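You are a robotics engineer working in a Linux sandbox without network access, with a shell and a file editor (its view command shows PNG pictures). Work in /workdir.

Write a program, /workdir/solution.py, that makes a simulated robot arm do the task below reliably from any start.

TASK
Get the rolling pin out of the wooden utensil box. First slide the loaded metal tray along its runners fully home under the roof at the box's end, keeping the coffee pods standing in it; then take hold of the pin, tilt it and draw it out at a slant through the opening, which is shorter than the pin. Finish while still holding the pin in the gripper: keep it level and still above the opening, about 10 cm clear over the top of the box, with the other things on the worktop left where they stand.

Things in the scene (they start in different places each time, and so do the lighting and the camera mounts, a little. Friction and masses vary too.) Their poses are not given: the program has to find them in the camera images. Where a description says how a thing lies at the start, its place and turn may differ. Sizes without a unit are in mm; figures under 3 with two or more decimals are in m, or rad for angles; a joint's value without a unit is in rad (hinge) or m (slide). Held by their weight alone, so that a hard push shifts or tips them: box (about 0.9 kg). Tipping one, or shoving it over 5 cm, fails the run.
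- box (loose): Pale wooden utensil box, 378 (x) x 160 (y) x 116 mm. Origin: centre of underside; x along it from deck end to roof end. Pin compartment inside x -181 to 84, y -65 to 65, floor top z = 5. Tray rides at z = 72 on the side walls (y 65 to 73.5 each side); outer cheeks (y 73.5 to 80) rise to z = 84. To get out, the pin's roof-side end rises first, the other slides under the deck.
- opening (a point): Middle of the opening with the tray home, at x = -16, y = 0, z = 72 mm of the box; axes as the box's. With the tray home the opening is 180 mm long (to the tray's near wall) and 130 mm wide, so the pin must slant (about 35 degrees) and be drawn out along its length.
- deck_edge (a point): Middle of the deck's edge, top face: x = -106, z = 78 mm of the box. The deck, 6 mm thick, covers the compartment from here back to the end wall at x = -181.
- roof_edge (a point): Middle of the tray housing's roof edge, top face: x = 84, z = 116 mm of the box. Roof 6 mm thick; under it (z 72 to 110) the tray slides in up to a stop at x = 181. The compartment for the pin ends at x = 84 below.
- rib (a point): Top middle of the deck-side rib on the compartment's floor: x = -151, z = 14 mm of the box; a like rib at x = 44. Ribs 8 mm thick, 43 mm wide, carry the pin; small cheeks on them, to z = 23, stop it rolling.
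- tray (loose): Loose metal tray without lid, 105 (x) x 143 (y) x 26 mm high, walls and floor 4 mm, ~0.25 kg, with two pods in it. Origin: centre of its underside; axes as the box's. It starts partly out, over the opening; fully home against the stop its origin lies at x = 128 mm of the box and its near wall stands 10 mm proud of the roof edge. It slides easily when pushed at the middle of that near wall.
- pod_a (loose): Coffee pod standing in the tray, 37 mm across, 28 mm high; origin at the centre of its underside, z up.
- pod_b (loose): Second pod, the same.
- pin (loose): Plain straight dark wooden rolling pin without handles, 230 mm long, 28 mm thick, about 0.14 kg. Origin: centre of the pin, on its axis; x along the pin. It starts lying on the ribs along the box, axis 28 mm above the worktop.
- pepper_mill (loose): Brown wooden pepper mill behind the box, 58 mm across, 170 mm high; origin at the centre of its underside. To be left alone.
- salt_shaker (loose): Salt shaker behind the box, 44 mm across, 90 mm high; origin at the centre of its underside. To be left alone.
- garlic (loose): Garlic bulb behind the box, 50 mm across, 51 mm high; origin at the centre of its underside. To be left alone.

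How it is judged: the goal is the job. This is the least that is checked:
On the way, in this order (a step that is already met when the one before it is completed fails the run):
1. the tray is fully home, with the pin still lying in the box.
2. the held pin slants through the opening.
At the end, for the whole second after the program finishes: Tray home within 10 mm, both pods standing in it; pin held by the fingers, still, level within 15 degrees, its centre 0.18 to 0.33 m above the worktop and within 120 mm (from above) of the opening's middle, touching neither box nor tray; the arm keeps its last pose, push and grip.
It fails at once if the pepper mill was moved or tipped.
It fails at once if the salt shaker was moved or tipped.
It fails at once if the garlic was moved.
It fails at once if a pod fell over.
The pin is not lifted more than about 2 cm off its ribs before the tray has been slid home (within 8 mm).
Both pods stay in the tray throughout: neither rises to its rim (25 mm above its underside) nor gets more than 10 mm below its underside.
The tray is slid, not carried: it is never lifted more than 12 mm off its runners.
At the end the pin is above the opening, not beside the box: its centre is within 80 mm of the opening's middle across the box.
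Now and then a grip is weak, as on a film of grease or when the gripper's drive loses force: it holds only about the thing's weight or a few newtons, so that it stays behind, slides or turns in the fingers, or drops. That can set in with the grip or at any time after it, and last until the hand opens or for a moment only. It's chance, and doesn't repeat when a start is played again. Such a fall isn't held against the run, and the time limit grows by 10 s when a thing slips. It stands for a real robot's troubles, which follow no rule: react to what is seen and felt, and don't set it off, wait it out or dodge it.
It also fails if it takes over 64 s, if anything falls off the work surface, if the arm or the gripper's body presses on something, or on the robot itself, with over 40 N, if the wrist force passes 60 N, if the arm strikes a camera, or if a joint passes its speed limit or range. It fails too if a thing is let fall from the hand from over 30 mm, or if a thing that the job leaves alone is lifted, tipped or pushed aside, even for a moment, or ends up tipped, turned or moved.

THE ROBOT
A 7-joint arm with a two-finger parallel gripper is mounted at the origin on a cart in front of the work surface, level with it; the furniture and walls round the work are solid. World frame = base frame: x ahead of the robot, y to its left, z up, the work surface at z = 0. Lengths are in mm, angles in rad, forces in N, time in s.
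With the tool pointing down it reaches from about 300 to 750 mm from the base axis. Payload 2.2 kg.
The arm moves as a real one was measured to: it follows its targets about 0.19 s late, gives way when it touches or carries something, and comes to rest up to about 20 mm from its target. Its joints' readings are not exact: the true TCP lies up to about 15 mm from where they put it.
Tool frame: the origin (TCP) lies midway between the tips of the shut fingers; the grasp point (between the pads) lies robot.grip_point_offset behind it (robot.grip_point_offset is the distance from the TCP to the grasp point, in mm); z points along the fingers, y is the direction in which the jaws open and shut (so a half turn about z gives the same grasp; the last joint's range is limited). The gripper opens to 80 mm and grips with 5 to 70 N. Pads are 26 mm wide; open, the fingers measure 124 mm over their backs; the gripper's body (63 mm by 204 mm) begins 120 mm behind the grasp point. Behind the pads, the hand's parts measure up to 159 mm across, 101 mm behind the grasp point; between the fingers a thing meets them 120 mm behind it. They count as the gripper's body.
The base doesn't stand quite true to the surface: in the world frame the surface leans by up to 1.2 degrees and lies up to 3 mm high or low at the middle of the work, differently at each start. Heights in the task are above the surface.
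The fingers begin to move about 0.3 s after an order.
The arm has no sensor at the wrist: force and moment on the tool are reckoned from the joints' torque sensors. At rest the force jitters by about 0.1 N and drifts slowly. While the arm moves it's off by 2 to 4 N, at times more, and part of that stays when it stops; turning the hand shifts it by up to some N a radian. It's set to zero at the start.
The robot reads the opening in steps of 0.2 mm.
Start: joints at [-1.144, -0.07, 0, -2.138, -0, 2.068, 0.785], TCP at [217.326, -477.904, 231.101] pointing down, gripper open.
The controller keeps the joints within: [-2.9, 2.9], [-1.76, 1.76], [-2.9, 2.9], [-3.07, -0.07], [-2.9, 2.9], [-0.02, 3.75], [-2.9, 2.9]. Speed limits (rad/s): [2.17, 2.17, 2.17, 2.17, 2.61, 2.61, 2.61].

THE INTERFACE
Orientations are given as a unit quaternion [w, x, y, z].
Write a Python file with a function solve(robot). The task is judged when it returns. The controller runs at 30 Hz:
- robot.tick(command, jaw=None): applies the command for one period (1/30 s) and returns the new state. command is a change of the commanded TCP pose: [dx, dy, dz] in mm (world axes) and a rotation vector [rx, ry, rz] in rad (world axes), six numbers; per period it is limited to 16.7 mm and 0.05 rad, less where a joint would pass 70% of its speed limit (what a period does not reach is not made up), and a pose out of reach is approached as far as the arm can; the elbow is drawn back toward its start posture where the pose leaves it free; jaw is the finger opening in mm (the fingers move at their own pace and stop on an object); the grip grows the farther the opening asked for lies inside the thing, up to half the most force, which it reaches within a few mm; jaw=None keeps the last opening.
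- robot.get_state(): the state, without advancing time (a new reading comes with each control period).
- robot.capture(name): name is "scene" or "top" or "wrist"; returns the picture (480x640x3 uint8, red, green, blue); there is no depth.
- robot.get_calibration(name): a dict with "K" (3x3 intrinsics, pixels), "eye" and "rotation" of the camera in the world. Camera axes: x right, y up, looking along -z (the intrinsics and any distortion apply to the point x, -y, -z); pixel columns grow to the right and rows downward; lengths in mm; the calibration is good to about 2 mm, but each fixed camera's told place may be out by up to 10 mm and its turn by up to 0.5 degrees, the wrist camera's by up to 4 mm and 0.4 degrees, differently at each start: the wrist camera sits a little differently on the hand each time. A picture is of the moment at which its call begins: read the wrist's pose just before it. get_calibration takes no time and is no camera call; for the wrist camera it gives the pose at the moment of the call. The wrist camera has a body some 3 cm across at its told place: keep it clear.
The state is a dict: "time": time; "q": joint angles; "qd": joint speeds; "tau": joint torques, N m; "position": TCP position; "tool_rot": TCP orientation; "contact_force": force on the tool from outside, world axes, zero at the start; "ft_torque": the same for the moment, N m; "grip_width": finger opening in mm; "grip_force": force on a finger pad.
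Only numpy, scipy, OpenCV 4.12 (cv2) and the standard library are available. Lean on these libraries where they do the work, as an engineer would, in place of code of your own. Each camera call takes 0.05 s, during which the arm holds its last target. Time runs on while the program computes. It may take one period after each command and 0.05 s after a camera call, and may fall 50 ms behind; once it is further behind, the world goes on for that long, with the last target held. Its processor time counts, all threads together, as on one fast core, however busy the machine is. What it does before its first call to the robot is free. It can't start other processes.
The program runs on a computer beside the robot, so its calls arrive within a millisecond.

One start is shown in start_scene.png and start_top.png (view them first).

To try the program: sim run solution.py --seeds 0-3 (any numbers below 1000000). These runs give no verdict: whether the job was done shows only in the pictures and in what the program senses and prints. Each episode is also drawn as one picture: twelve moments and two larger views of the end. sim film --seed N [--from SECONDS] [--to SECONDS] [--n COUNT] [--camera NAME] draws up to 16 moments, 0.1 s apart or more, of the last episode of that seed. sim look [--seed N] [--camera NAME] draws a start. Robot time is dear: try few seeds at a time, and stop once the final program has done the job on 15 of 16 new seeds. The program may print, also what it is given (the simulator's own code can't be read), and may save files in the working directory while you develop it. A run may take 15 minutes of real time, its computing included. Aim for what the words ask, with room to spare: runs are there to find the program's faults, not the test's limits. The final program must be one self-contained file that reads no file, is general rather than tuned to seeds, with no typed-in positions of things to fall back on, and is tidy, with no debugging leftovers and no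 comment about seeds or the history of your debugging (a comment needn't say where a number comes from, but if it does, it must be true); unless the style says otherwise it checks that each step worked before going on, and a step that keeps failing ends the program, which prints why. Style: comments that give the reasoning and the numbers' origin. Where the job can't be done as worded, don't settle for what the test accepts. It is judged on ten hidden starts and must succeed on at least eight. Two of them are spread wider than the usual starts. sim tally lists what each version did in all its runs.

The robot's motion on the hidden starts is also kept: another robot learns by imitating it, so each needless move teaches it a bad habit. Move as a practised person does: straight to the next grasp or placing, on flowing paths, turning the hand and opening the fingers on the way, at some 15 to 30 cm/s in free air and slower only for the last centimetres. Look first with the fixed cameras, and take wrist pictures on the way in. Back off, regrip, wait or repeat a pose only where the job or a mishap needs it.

View /workdir/start_scene.png

View /workdir/start_top.png

```bash
cd /workdir; ls -la; sim --help; which python python3; python3 -c "import cv2,scipy,numpy;print(cv2.__version__)"; nproc
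```

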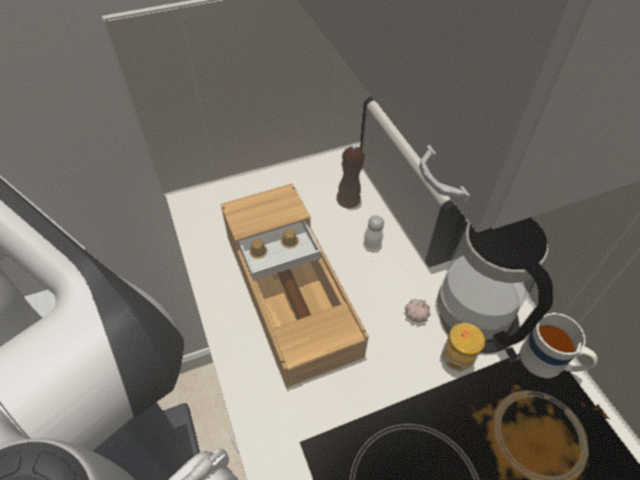

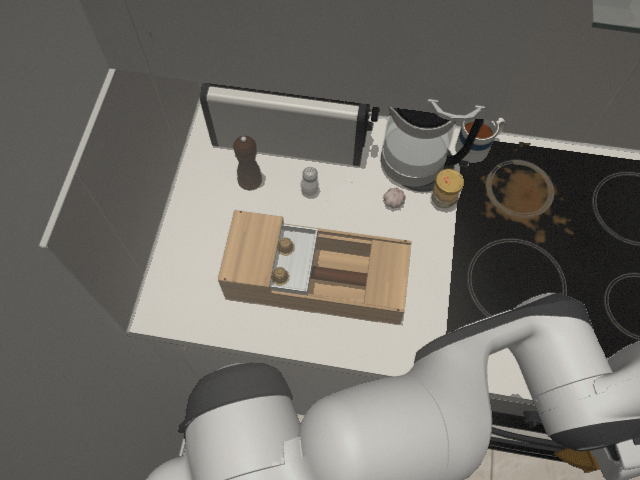

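```text
total 960
drwxr-xr-x  3 agent agent   4096 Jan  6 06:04 .
drwxr-xr-x 23 root  root    4096 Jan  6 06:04 ..
drwxr-xr-x  2 agent agent   4096 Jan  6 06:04 pics
-rw-r--r--  1 agent agent 512690 Jan  1  1970 start_scene.png
-rw-r--r--  1 agent agent 453777 Jan  1  1970 start_top.png
usage: sim [-h] {run,look,film,tally} ...

positional arguments:
  {run,look,film,tally}

options:
  -h, --help            show this help message and exit
/bin/python
/bin/python3
4.12.0
4
```

```bash
cd /workdir; for c in run look film tally; do sim $c --help; done; ls pics; sim tally; python3 -c "import matplotlib" 
```

```text
usage: sim run [-h] [--seeds SEEDS] [--film] program

positional arguments:
  program

options:
  -h, --help     show this help message and exit
  --seeds SEEDS
  --film
usage: sim look [-h] [--seed SEED] [--camera CAMERA]

options:
  -h, --help       show this help message and exit
  --seed SEED
  --camera CAMERA
usage: sim film [-h] [--seed SEED] [--from START] [--to STOP] [--n N]
                [--camera CAMERA]

options:
  -h, --help       show this help message and exit
  --seed SEED
  --from START
  --to STOP
  --n N
  --camera CAMERA
usage: sim tally [-h] [program]

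positional arguments:
  program

options:
  -h, --help  show this help message and exit
no runs yet
Traceback (most recent call last):
  File "<string>", line 1, in <module>
    import matplotlib
ModuleNotFoundError: No module named 'matplotlib'
```

```bash
cd /workdir; mkdir -p data; cat > grab.py <<'E'
import numpy as np, cv2, pickle, os, glob
def solve(robot):
    n=len(glob.glob('/workdir/data/s*.pkl'))
    d={'state':robot.get_state(),'gpo':robot.grip_point_offset}
    for c in ('scene','top','wrist'):
        d[c+'_cal']=robot.get_calibration(c); d[c]=robot.capture(c)
    print(n,{k:v for k,v in d.items() if k not in ('scene','top','wrist')} if n==0 else '', [a for a in dir(robot) if not a.startswith('_')])
    key=int(abs(d['top_cal']['eye'][0])*1000)
    pickle.dump(d,open('data/s%d.pkl'%key,'wb')); print('key',key)
E
time sim run grab.py --seeds 0-7; ls data pics
```

```text
seed 0: ran (1.45 s)
  peaks (forces smoothed over 0.04 s; joint_speed as a share of its limit): {'wrist_N': 0.04, 'joint_speed': 0.0}
  printed:
    0 {'state': {'time': 0.0, 'q': array([-1.14400135e+00, -6.65212746e-02,  2.41818843e-06, -2.13800907e+00,
            7.50012963e-09,  2.06800324e+00,  7.85002476e-01]), 'qd': array([-9.64592704e-04, -3.02447787e-04, -1.18411069e-03,  1.84890292e-04,
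            4.82713419e-04,  1.46500355e-03,  1.38638321e-05]), 'tau': array([-1.28569526e-01, -2.80739000e+01, -1.90208384e-01,  2.29967761e+01,
            5.61607464e-01,  2.46519043e+00, -1.63522232e-02]), 'position': array([ 217.19962428, -477.62378669,  229.2211219 ]), 'tool_rot': array([-0.00094305,  0.84081837, -0.54131454, -0.00146498]), 'contact_force': array([0., 0., 0.]), 'ft_torque': array([-0.00203113, -0.00131381, -0.00305514]), 'grip_force': 0.0, 'grip_width': 80.58000000000001}, 'gpo': 18.9, 'scene_cal': {'K': array([[501.53118668,   0.        , 314.63579501],
           [  0.        , 501.53118668, 237.4803246 ],
           [  0.        ,   0.        ,   1.        ]]), 'eye': array([ 338.2940994 , -609.20677694,  873.0091201 ]), 'rotation': array([ 0.92405416,  0.33172885, -0.05019746, -0.18319414])}, 'top_cal': {'K': array([[635.21477566,   0.        , 311.27894618],
           [  0.        , 635.21477566, 232.37962985],
           [  0.        ,   0.        ,   1.        ]]), 'eye': array([   5.89694037, -118.80609787, 1271.5561567 ]), 'rotation': array([ 0.75297429,  0.18235755, -0.14309753, -0.61587218])}, 'wrist_cal': {'K': array([[352.00269256,   0.        , 319.3743782 ],
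           [  0.        , 352.00269256, 240.21103004],
           [  0.        ,   0.        ,   1.        ]]), 'eye': array([ 251.44434312, -534.03421342,  413.76434045]), 'rotation': array([-0.21078923,  0.02375538, -0.11176378,  0.9708308 ])}} ['IKError', 'capture', 'get_calibration', 'get_state', 'grip_point_offset', 'tick']
    key 5896
seed 1: ran (1.45 s)
  peaks (forces smoothed over 0.04 s; joint_speed as a share of its limit): {'wrist_N': 0.07, 'joint_speed': 0.0}
  printed:
    0 {'state': {'time': 0.0, 'q': array([-1.14399990e+00, -6.65292122e-02,  1.91333476e-07, -2.13801142e+00,
            4.27277601e-07,  2.06800569e+00,  7.84999474e-01]), 'qd': array([-0.0006043 , -0.00028381,  0.00128578,  0.00081255,  0.00058182,
            0.00097002,  0.00063619]), 'tau': array([ 4.32524184e-01, -2.81782210e+01,  4.02411190e-01,  2.29733795e+01,
            5.81618298e-01,  2.45735800e+00, -1.78461714e-02]), 'position': array([ 217.19960222, -477.62444615,  229.2244108 ]), 'tool_rot': array([-0.0009411 ,  0.84081892, -0.5413137 , -0.00146146]), 'contact_force': array([0., 0., 0.]), 'ft_torque': array([ 0.00301484, -0.00689782,  0.00204079]), 'grip_force': 0.0, 'grip_width': 80.58000000000001}, 'gpo': 18.9, 'scene_cal': {'K': array([[501.53118668,   0.        , 314.63579501],
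           [  0.        , 501.53118668, 237.4803246 ],
           [  0.        ,   0.        ,   1.        ]]), 'eye': array([ 370.42937759, -578.93725228,  879.73074079]), 'rotation': array([ 0.92587099,  0.32548064, -0.05551294, -0.18369424])}, 'top_cal': {'K': array([[635.21477566,   0.        , 311.27894618],
           [  0.        , 635.21477566, 232.37962985],
           [  0.        ,   0.        ,   1.        ]]), 'eye': array([  21.2642749 , -112.43963052, 1271.51801769]), 'rotation': array([ 0.74814639,  0.16745844, -0.12966897, -0.62882479])}, 'wrist_cal': {'K': array([[352.00269256,   0.        , 319.3743782 ],
           [  0.        , 352.00269256, 240.21103004],
           [  0.        ,   0.        ,   1.        ]]), 'eye': array([ 251.44569373, -534.0323955 ,  413.77278719]), 'rotation': array([-0.21078926,  0.02375464, -0.11176064,  0.97083117])}} ['IKError', 'capture', 'get_calibration', 'get_state', 'grip_point_offset', 'tick']
    key 21264
seed 2: ran (1.68 s, 0.23 s of it while the program computed)
  peaks (forces smoothed over 0.04 s; joint_speed as a share of its limit): {'wrist_N': 0.09, 'joint_speed': 0.0}
  printed:
    0 {'state': {'time': 0.0, 'q': array([-1.14399779e+00, -6.65181560e-02,  1.21820327e-06, -2.13800910e+00,
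           -1.30543199e-06,  2.06800917e+00,  7.85000315e-01]), 'qd': array([ 0.00049012,  0.0004814 ,  0.00059391, -0.0005159 ,  0.00047855,
            0.00017691,  0.00026195]), 'tau': array([-2.60204784e-01, -2.80487062e+01, -3.36874441e-01,  2.30021500e+01,
            5.60843909e-01,  2.46786631e+00, -2.50173345e-02]), 'position': array([ 217.20110872, -477.62477884,  229.2199878 ]), 'tool_rot': array([-0.00094185,  0.84081976, -0.54131238, -0.0014641 ]), 'contact_force': array([0., 0., 0.]), 'ft_torque': array([ 0.00075928,  0.0039612 , -0.00215742]), 'grip_force': 0.0, 'grip_width': 80.58000000000001}, 'gpo': 18.9, 'scene_cal': {'K': array([[501.53118668,   0.        , 314.63579501],
           [  0.        , 501.53118668, 237.4803246 ],
           [  0.        ,   0.        ,   1.        ]]), 'eye': array([ 328.95399824, -608.69323566,  871.80463288]), 'rotation': array([ 0.92600731,  0.32963372, -0.06179451, -0.17330178])}, 'top_cal': {'K': array([[635.21477566,   0.        , 311.27894618],
           [  0.        , 635.21477566, 232.37962985],
           [  0.        ,   0.        ,   1.        ]]), 'eye': array([ -14.486159  , -141.21024745, 1291.13069681]), 'rotation': array([ 0.74576918,  0.18590414, -0.13689555, -0.62492207])}, 'wrist_cal': {'K': array([[352.00269256,   0.        , 319.3743782 ],
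           [  0.        , 352.00269256, 240.21103004],
           [  0.        ,   0.        ,   1.        ]]), 'eye': array([ 251.44328179, -534.02848206,  413.7727679 ]), 'rotation': array([-0.21078903,  0.02375546, -0.1117644 ,  0.97083077])}} ['IKError', 'capture', 'get_calibration', 'get_state', 'grip_point_offset', 'tick']
    key 14486
seed 3: ran (1.45 s)
  peaks (forces smoothed over 0.04 s; joint_speed as a share of its limit): {'wrist_N': 0.05, 'joint_speed': 0.0}
  printed:
    0 {'state': {'time': 0.0, 'q': array([-1.14399875e+00, -6.65590657e-02, -3.72652937e-07, -2.13802418e+00,
            2.46355724e-06,  2.06800555e+00,  7.85000726e-01]), 'qd': array([-1.63264563e-04,  6.58119108e-04, -3.93381679e-04, -6.34528869e-04,
           -3.89946053e-04,  4.82559460e-05,  5.71374723e-04]), 'tau': array([-5.57515677e-01, -2.84094484e+01, -6.57037798e-01,  2.28891654e+01,
            5.48028096e-01,  2.43995301e+00, -1.31070745e-02]), 'position': array([ 217.19934012, -477.62197086,  229.23415181]), 'tool_rot': array([-0.00093727,  0.84081849, -0.54131439, -0.00145384]), 'contact_force': array([0., 0., 0.]), 'ft_torque': array([-0.00200651, -0.00278941, -0.00426549]), 'grip_force': 0.0, 'grip_width': 80.58000000000001}, 'gpo': 18.9, 'scene_cal': {'K': array([[501.53118668,   0.        , 314.63579501],
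           [  0.        , 501.53118668, 237.4803246 ],
           [  0.        ,   0.        ,   1.        ]]), 'eye': array([ 325.41564359, -589.01971341,  875.70282385]), 'rotation': array([ 0.92892315,  0.33076952, -0.07234261, -0.14986609])}, 'top_cal': {'K': array([[635.21477566,   0.        , 311.27894618],
           [  0.        , 635.21477566, 232.37962985],
           [  0.        ,   0.        ,   1.        ]]), 'eye': array([ -20.60945871, -130.82495885, 1275.0761705 ]), 'rotation': array([ 0.75774922,  0.18179256, -0.1448605 , -0.60974012])}, 'wrist_cal': {'K': array([[352.00269256,   0.        , 319.3743782 ],
           [  0.        , 352.00269256, 240.21103004],
           [  0.        ,   0.        ,   1.        ]]), 'eye': array([ 251.44114461, -534.02651574,  413.78136619]), 'rotation': array([-0.21078947,  0.02375288, -0.11175263,  0.97083209])}} ['IKError', 'capture', 'get_calibration', 'get_state', 'grip_point_offset', 'tick']
    key 20609
seed 4: ran (1.45 s)
  peaks (forces smoothed over 0.04 s; joint_speed as a share of its limit): {'wrist_N': 0.08, 'joint_speed': 0.0}
  printed:
    3  ['IKError', 'capture', 'get_calibration', 'get_state', 'grip_point_offset', 'tick']
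    key 18118
seed 5: ran (1.45 s)
  peaks (forces smoothed over 0.04 s; joint_speed as a share of its limit): {'wrist_N': 0.04, 'joint_speed': 0.0}
  printed:
    4  ['IKError', 'capture', 'get_calibration', 'get_state', 'grip_point_offset', 'tick']
    key 20549
seed 6: ran (1.45 s)
  peaks (forces smoothed over 0.04 s; joint_speed as a share of its limit): {'wrist_N': 0.07, 'joint_speed': 0.0}
  printed:
    4  ['IKError', 'capture', 'get_calibration', 'get_state', 'grip_point_offset', 'tick']
    key 3478
seed 7: ran (1.45 s)
  peaks (forces smoothed over 0.04 s; joint_speed as a share of its limit): {'wrist_N': 0.07, 'joint_speed': 0.0}
  printed:
    4  ['IKError', 'capture', 'get_calibration', 'get_state', 'grip_point_offset', 'tick']
    key 11184
8 run
data:
s11184.pkl
s14486.pkl
s18118.pkl
s20549.pkl
s20609.pkl
s21264.pkl
s3478.pkl
s5896.pkl

pics:

real	0m25.193s
user	0m0.038s
sys	0m0.008s
```

```bash
cd /workdir; i=0; for k in 5896 21264 14486 20609 18118 20549 3478 11184; do mv data/s$k.pkl data/seed$i.pkl; i=$((i+1)); done
cat > mont.py <<'E'
import pickle,cv2,numpy as np
for c in ('top','scene'):
    ims=[pickle.load(open(f'data/seed{i}.pkl','rb'))[c][:,:,::-1] for i in range(8)]
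    cv2.imwrite(f'pics/m_{c}.png',np.vstack([np.hstack(ims[0:3]),np.hstack(ims[3:6]),np.hstack(ims[6:8]+[pickle.load(open(f'data/seed0.pkl','rb'))['wrist'][:,:,::-1]])]))
E
python3 mont.py
```

View /workdir/pics/m_top.png

View /workdir/pics/m_scene.png

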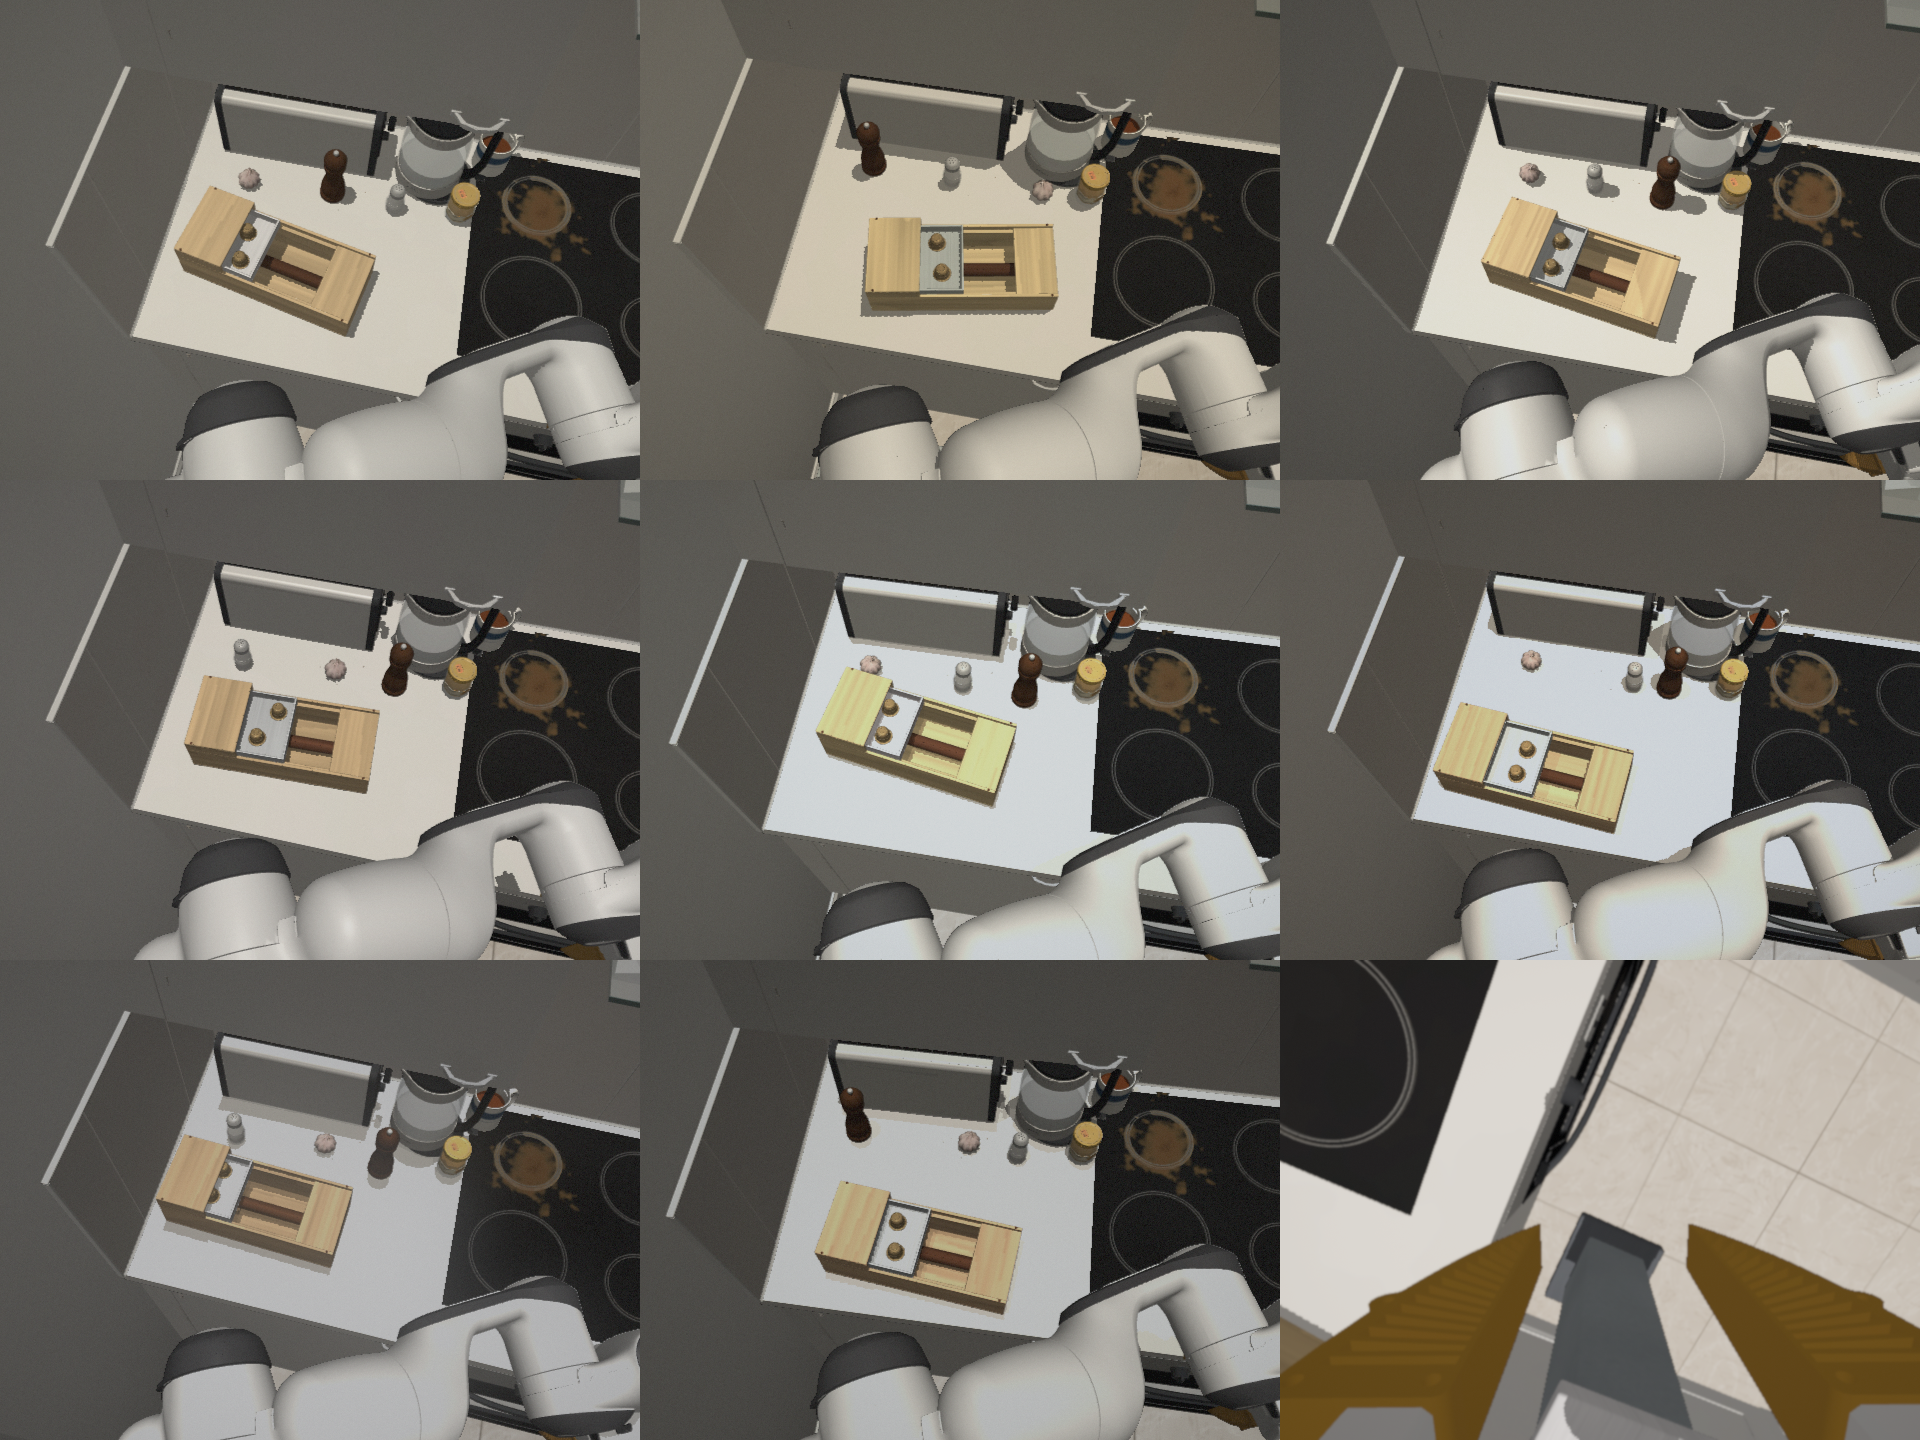

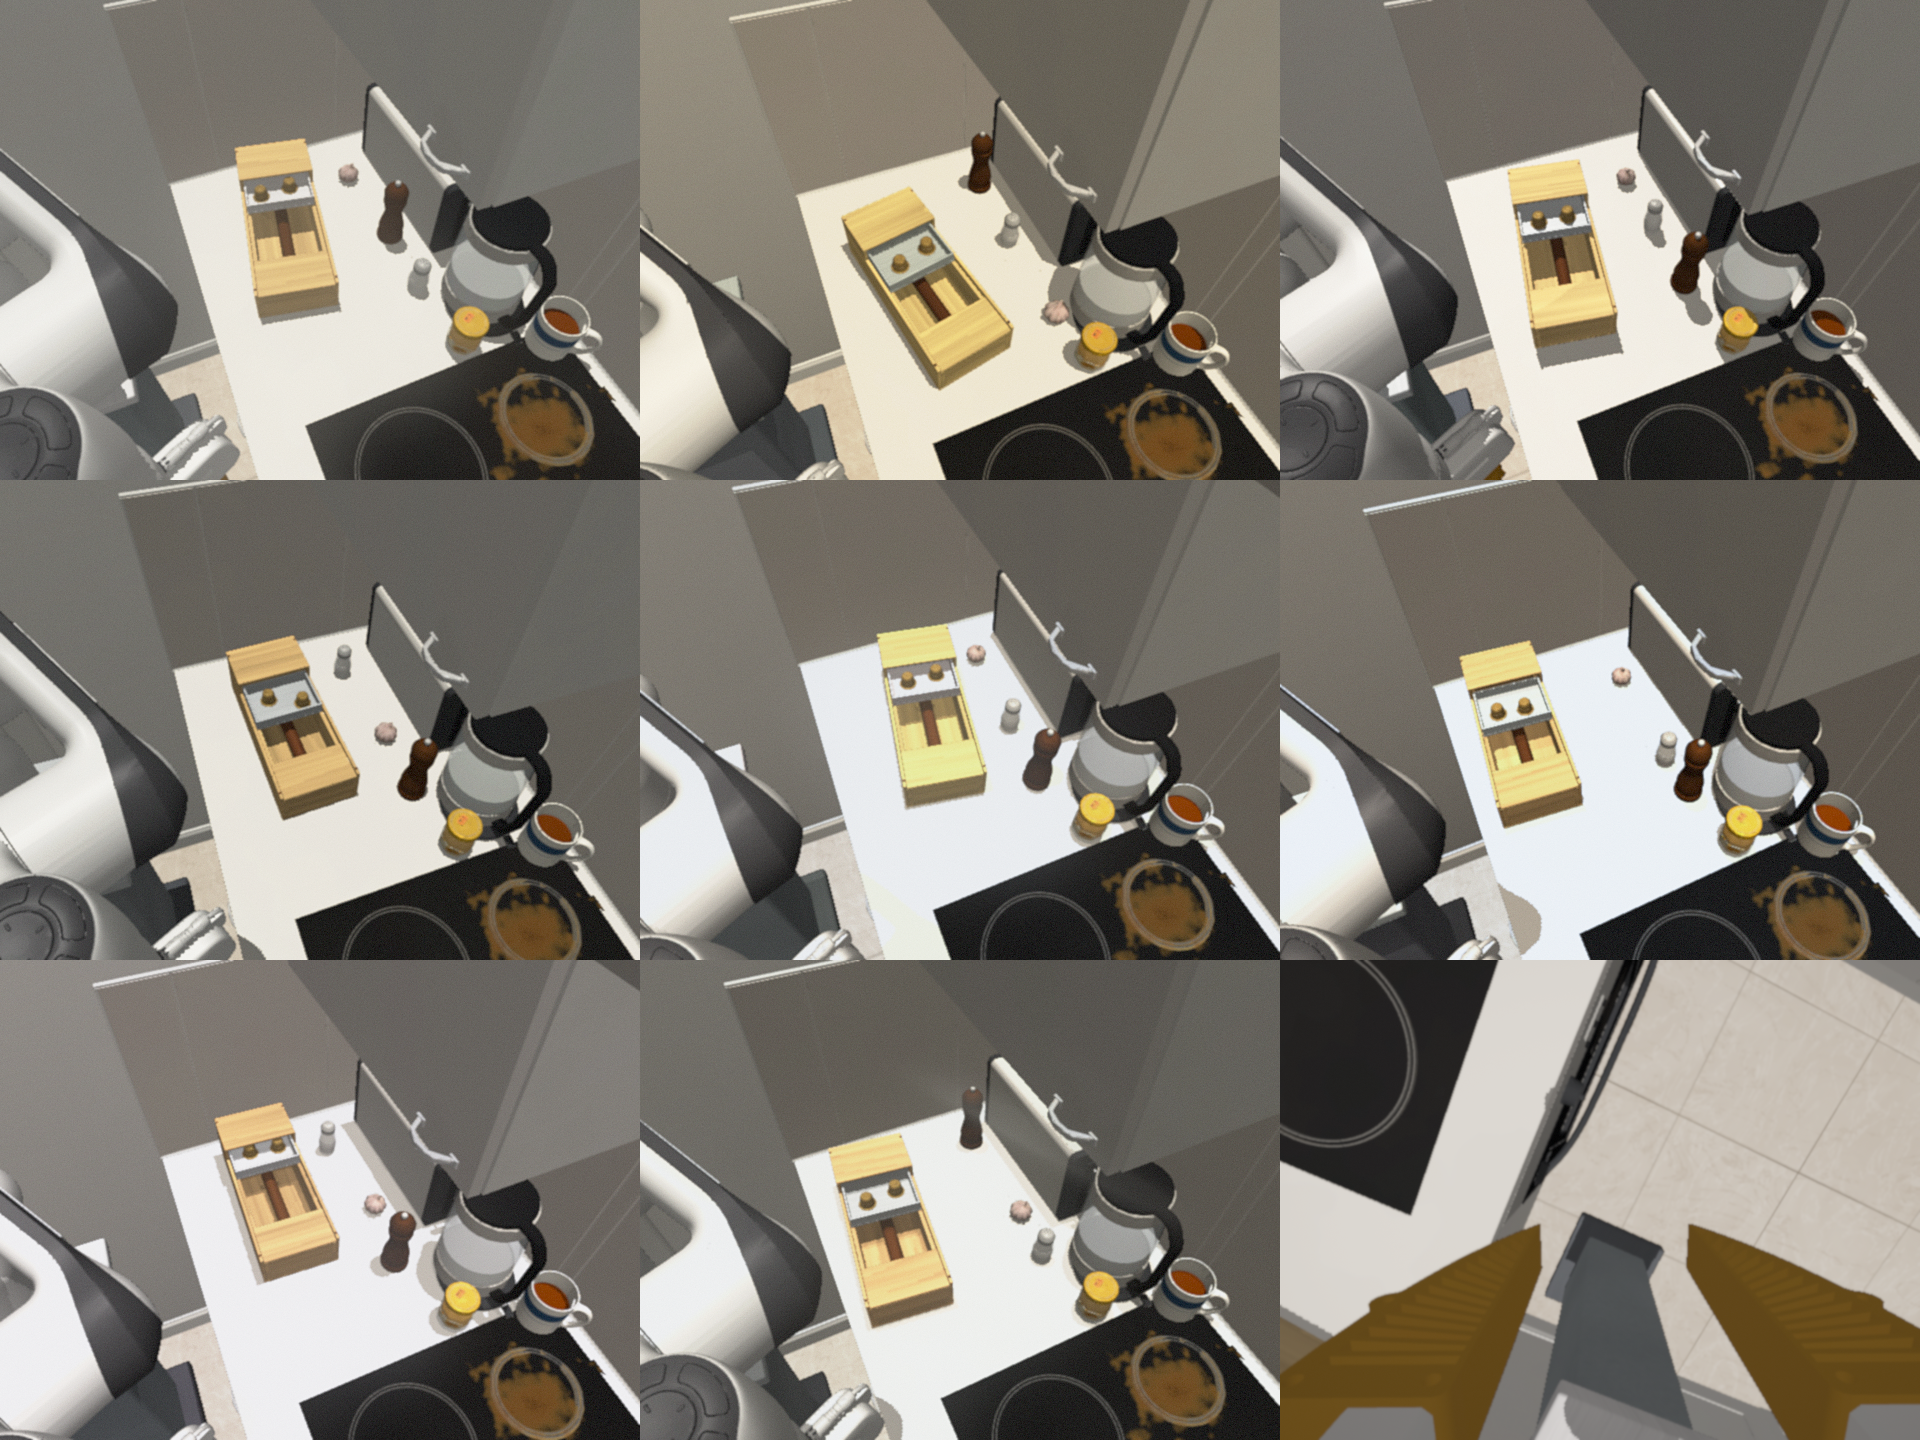

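```bash
cd /workdir; cat > z.py <<'E'
import pickle,cv2,numpy as np
from scipy.spatial.transform import Rotation as R
def rot(q): return R.from_quat([q[1],q[2],q[3],q[0]]).as_matrix()
d=pickle.load(open('data/seed1.pkl','rb'))
a=cv2.resize(d['top'][180:340,200:440,::-1],None,fx=4,fy=4,interpolation=cv2.INTER_CUBIC)
b=cv2.resize(d['scene'][170:400,180:420,::-1],None,fx=4,fy=4,interpolation=cv2.INTER_CUBIC)
cv2.imwrite('pics/z.png',np.vstack([a,b]))
for i in range(8):
    d=pickle.load(open(f'data/seed{i}.pkl','rb'))
    Rt=rot(d['state']['tool_rot']);c=d['wrist_cal']
    print(Rt.T@(c['eye']-d['state']['position']), R.from_matrix(Rt.T@rot(c['rotation'])).as_euler('xyz',degrees=True))
print(Rt.T@rot(c['rotation']))
def bp(c,u,v,z):
    r=rot(c['rotation'])@(np.linalg.solve(c['K'],[u,v,1])*[1,-1,-1]);return c['eye']+r*(z-c['eye'][2])/r[2]
d=pickle.load(open('data/seed0.pkl','rb'))
for p in [(133,335,0),(215,100,0),(460,355,0),(333,192,0),(215,187,116),(175,247,116),(375,257,84),(348,320,84),(378,175,0)]: print(p,bp(d['top_cal'],*p))
W=[pickle.load(open(f'data/seed{i}.pkl','rb'))['wrist'][240:,:,::-1] for i in range(8)]
cv2.imwrite('pics/w.png',np.vstack([np.hstack(W[i:i+2]) for i in (0,2,4,6)]))
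E
python3 z.py
```

View /workdir/pics/z.png

View /workdir/pics/w.png

```text
[  64.88259008   -7.82144335 -184.77042797] [ 1.67077824e+02 -5.67234447e-02  8.99597523e+01]
[  64.88238574   -7.82368281 -184.77505451] [ 1.67077736e+02 -5.66999307e-02  8.99598759e+01]
[  64.87593684   -7.82137534 -184.77979247] [ 1.67077593e+02 -5.67895178e-02  8.99600703e+01]
[  64.88063637   -7.82163299 -184.77276118] [ 1.67077710e+02 -5.65990464e-02  8.99597817e+01]
[  64.88390017   -7.82405315 -184.77415321] [ 1.67077669e+02 -5.66906636e-02  8.99600330e+01]
[  64.87698069   -7.82109376 -184.77823623] [ 1.67077879e+02 -5.66712044e-02  8.99600479e+01]
[  64.88229456   -7.82431824 -184.7728463 ] [ 1.67077559e+02 -5.68236084e-02  8.99598326e+01]
[  64.88636515   -7.82707519 -184.77825386] [ 1.67077998e+02 -5.66813777e-02  8.99597799e+01]
[[ 7.01972433e-04  9.74674997e-01  2.23625039e-01]
 [ 9.99999264e-01 -9.05421919e-04  8.07244974e-04]
 [ 9.89276504e-04  2.23624308e-01 -9.74674915e-01]]
(133, 335, 0) [326.09588868 336.89836138   0.        ]
(215, 100, 0) [950.39277445 333.06425597   0.        ]
(460, 355, 0) [ 417.89357581 -332.21750509    0.        ]
(333, 192, 0) [745.43178512  -7.01006799   0.        ]
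(215, 187, 116) [641.24304361 230.09273284 116.        ]
(175, 247, 116) [489.38692989 271.75730294 116.        ]
(375, 257, 84) [ 561.65197133 -127.52925306   84.        ]
(348, 320, 84) [417.3494215  -96.92148296  84.        ]
(378, 175, 0) [ 811.43849922 -102.01757525    0.        ]
```

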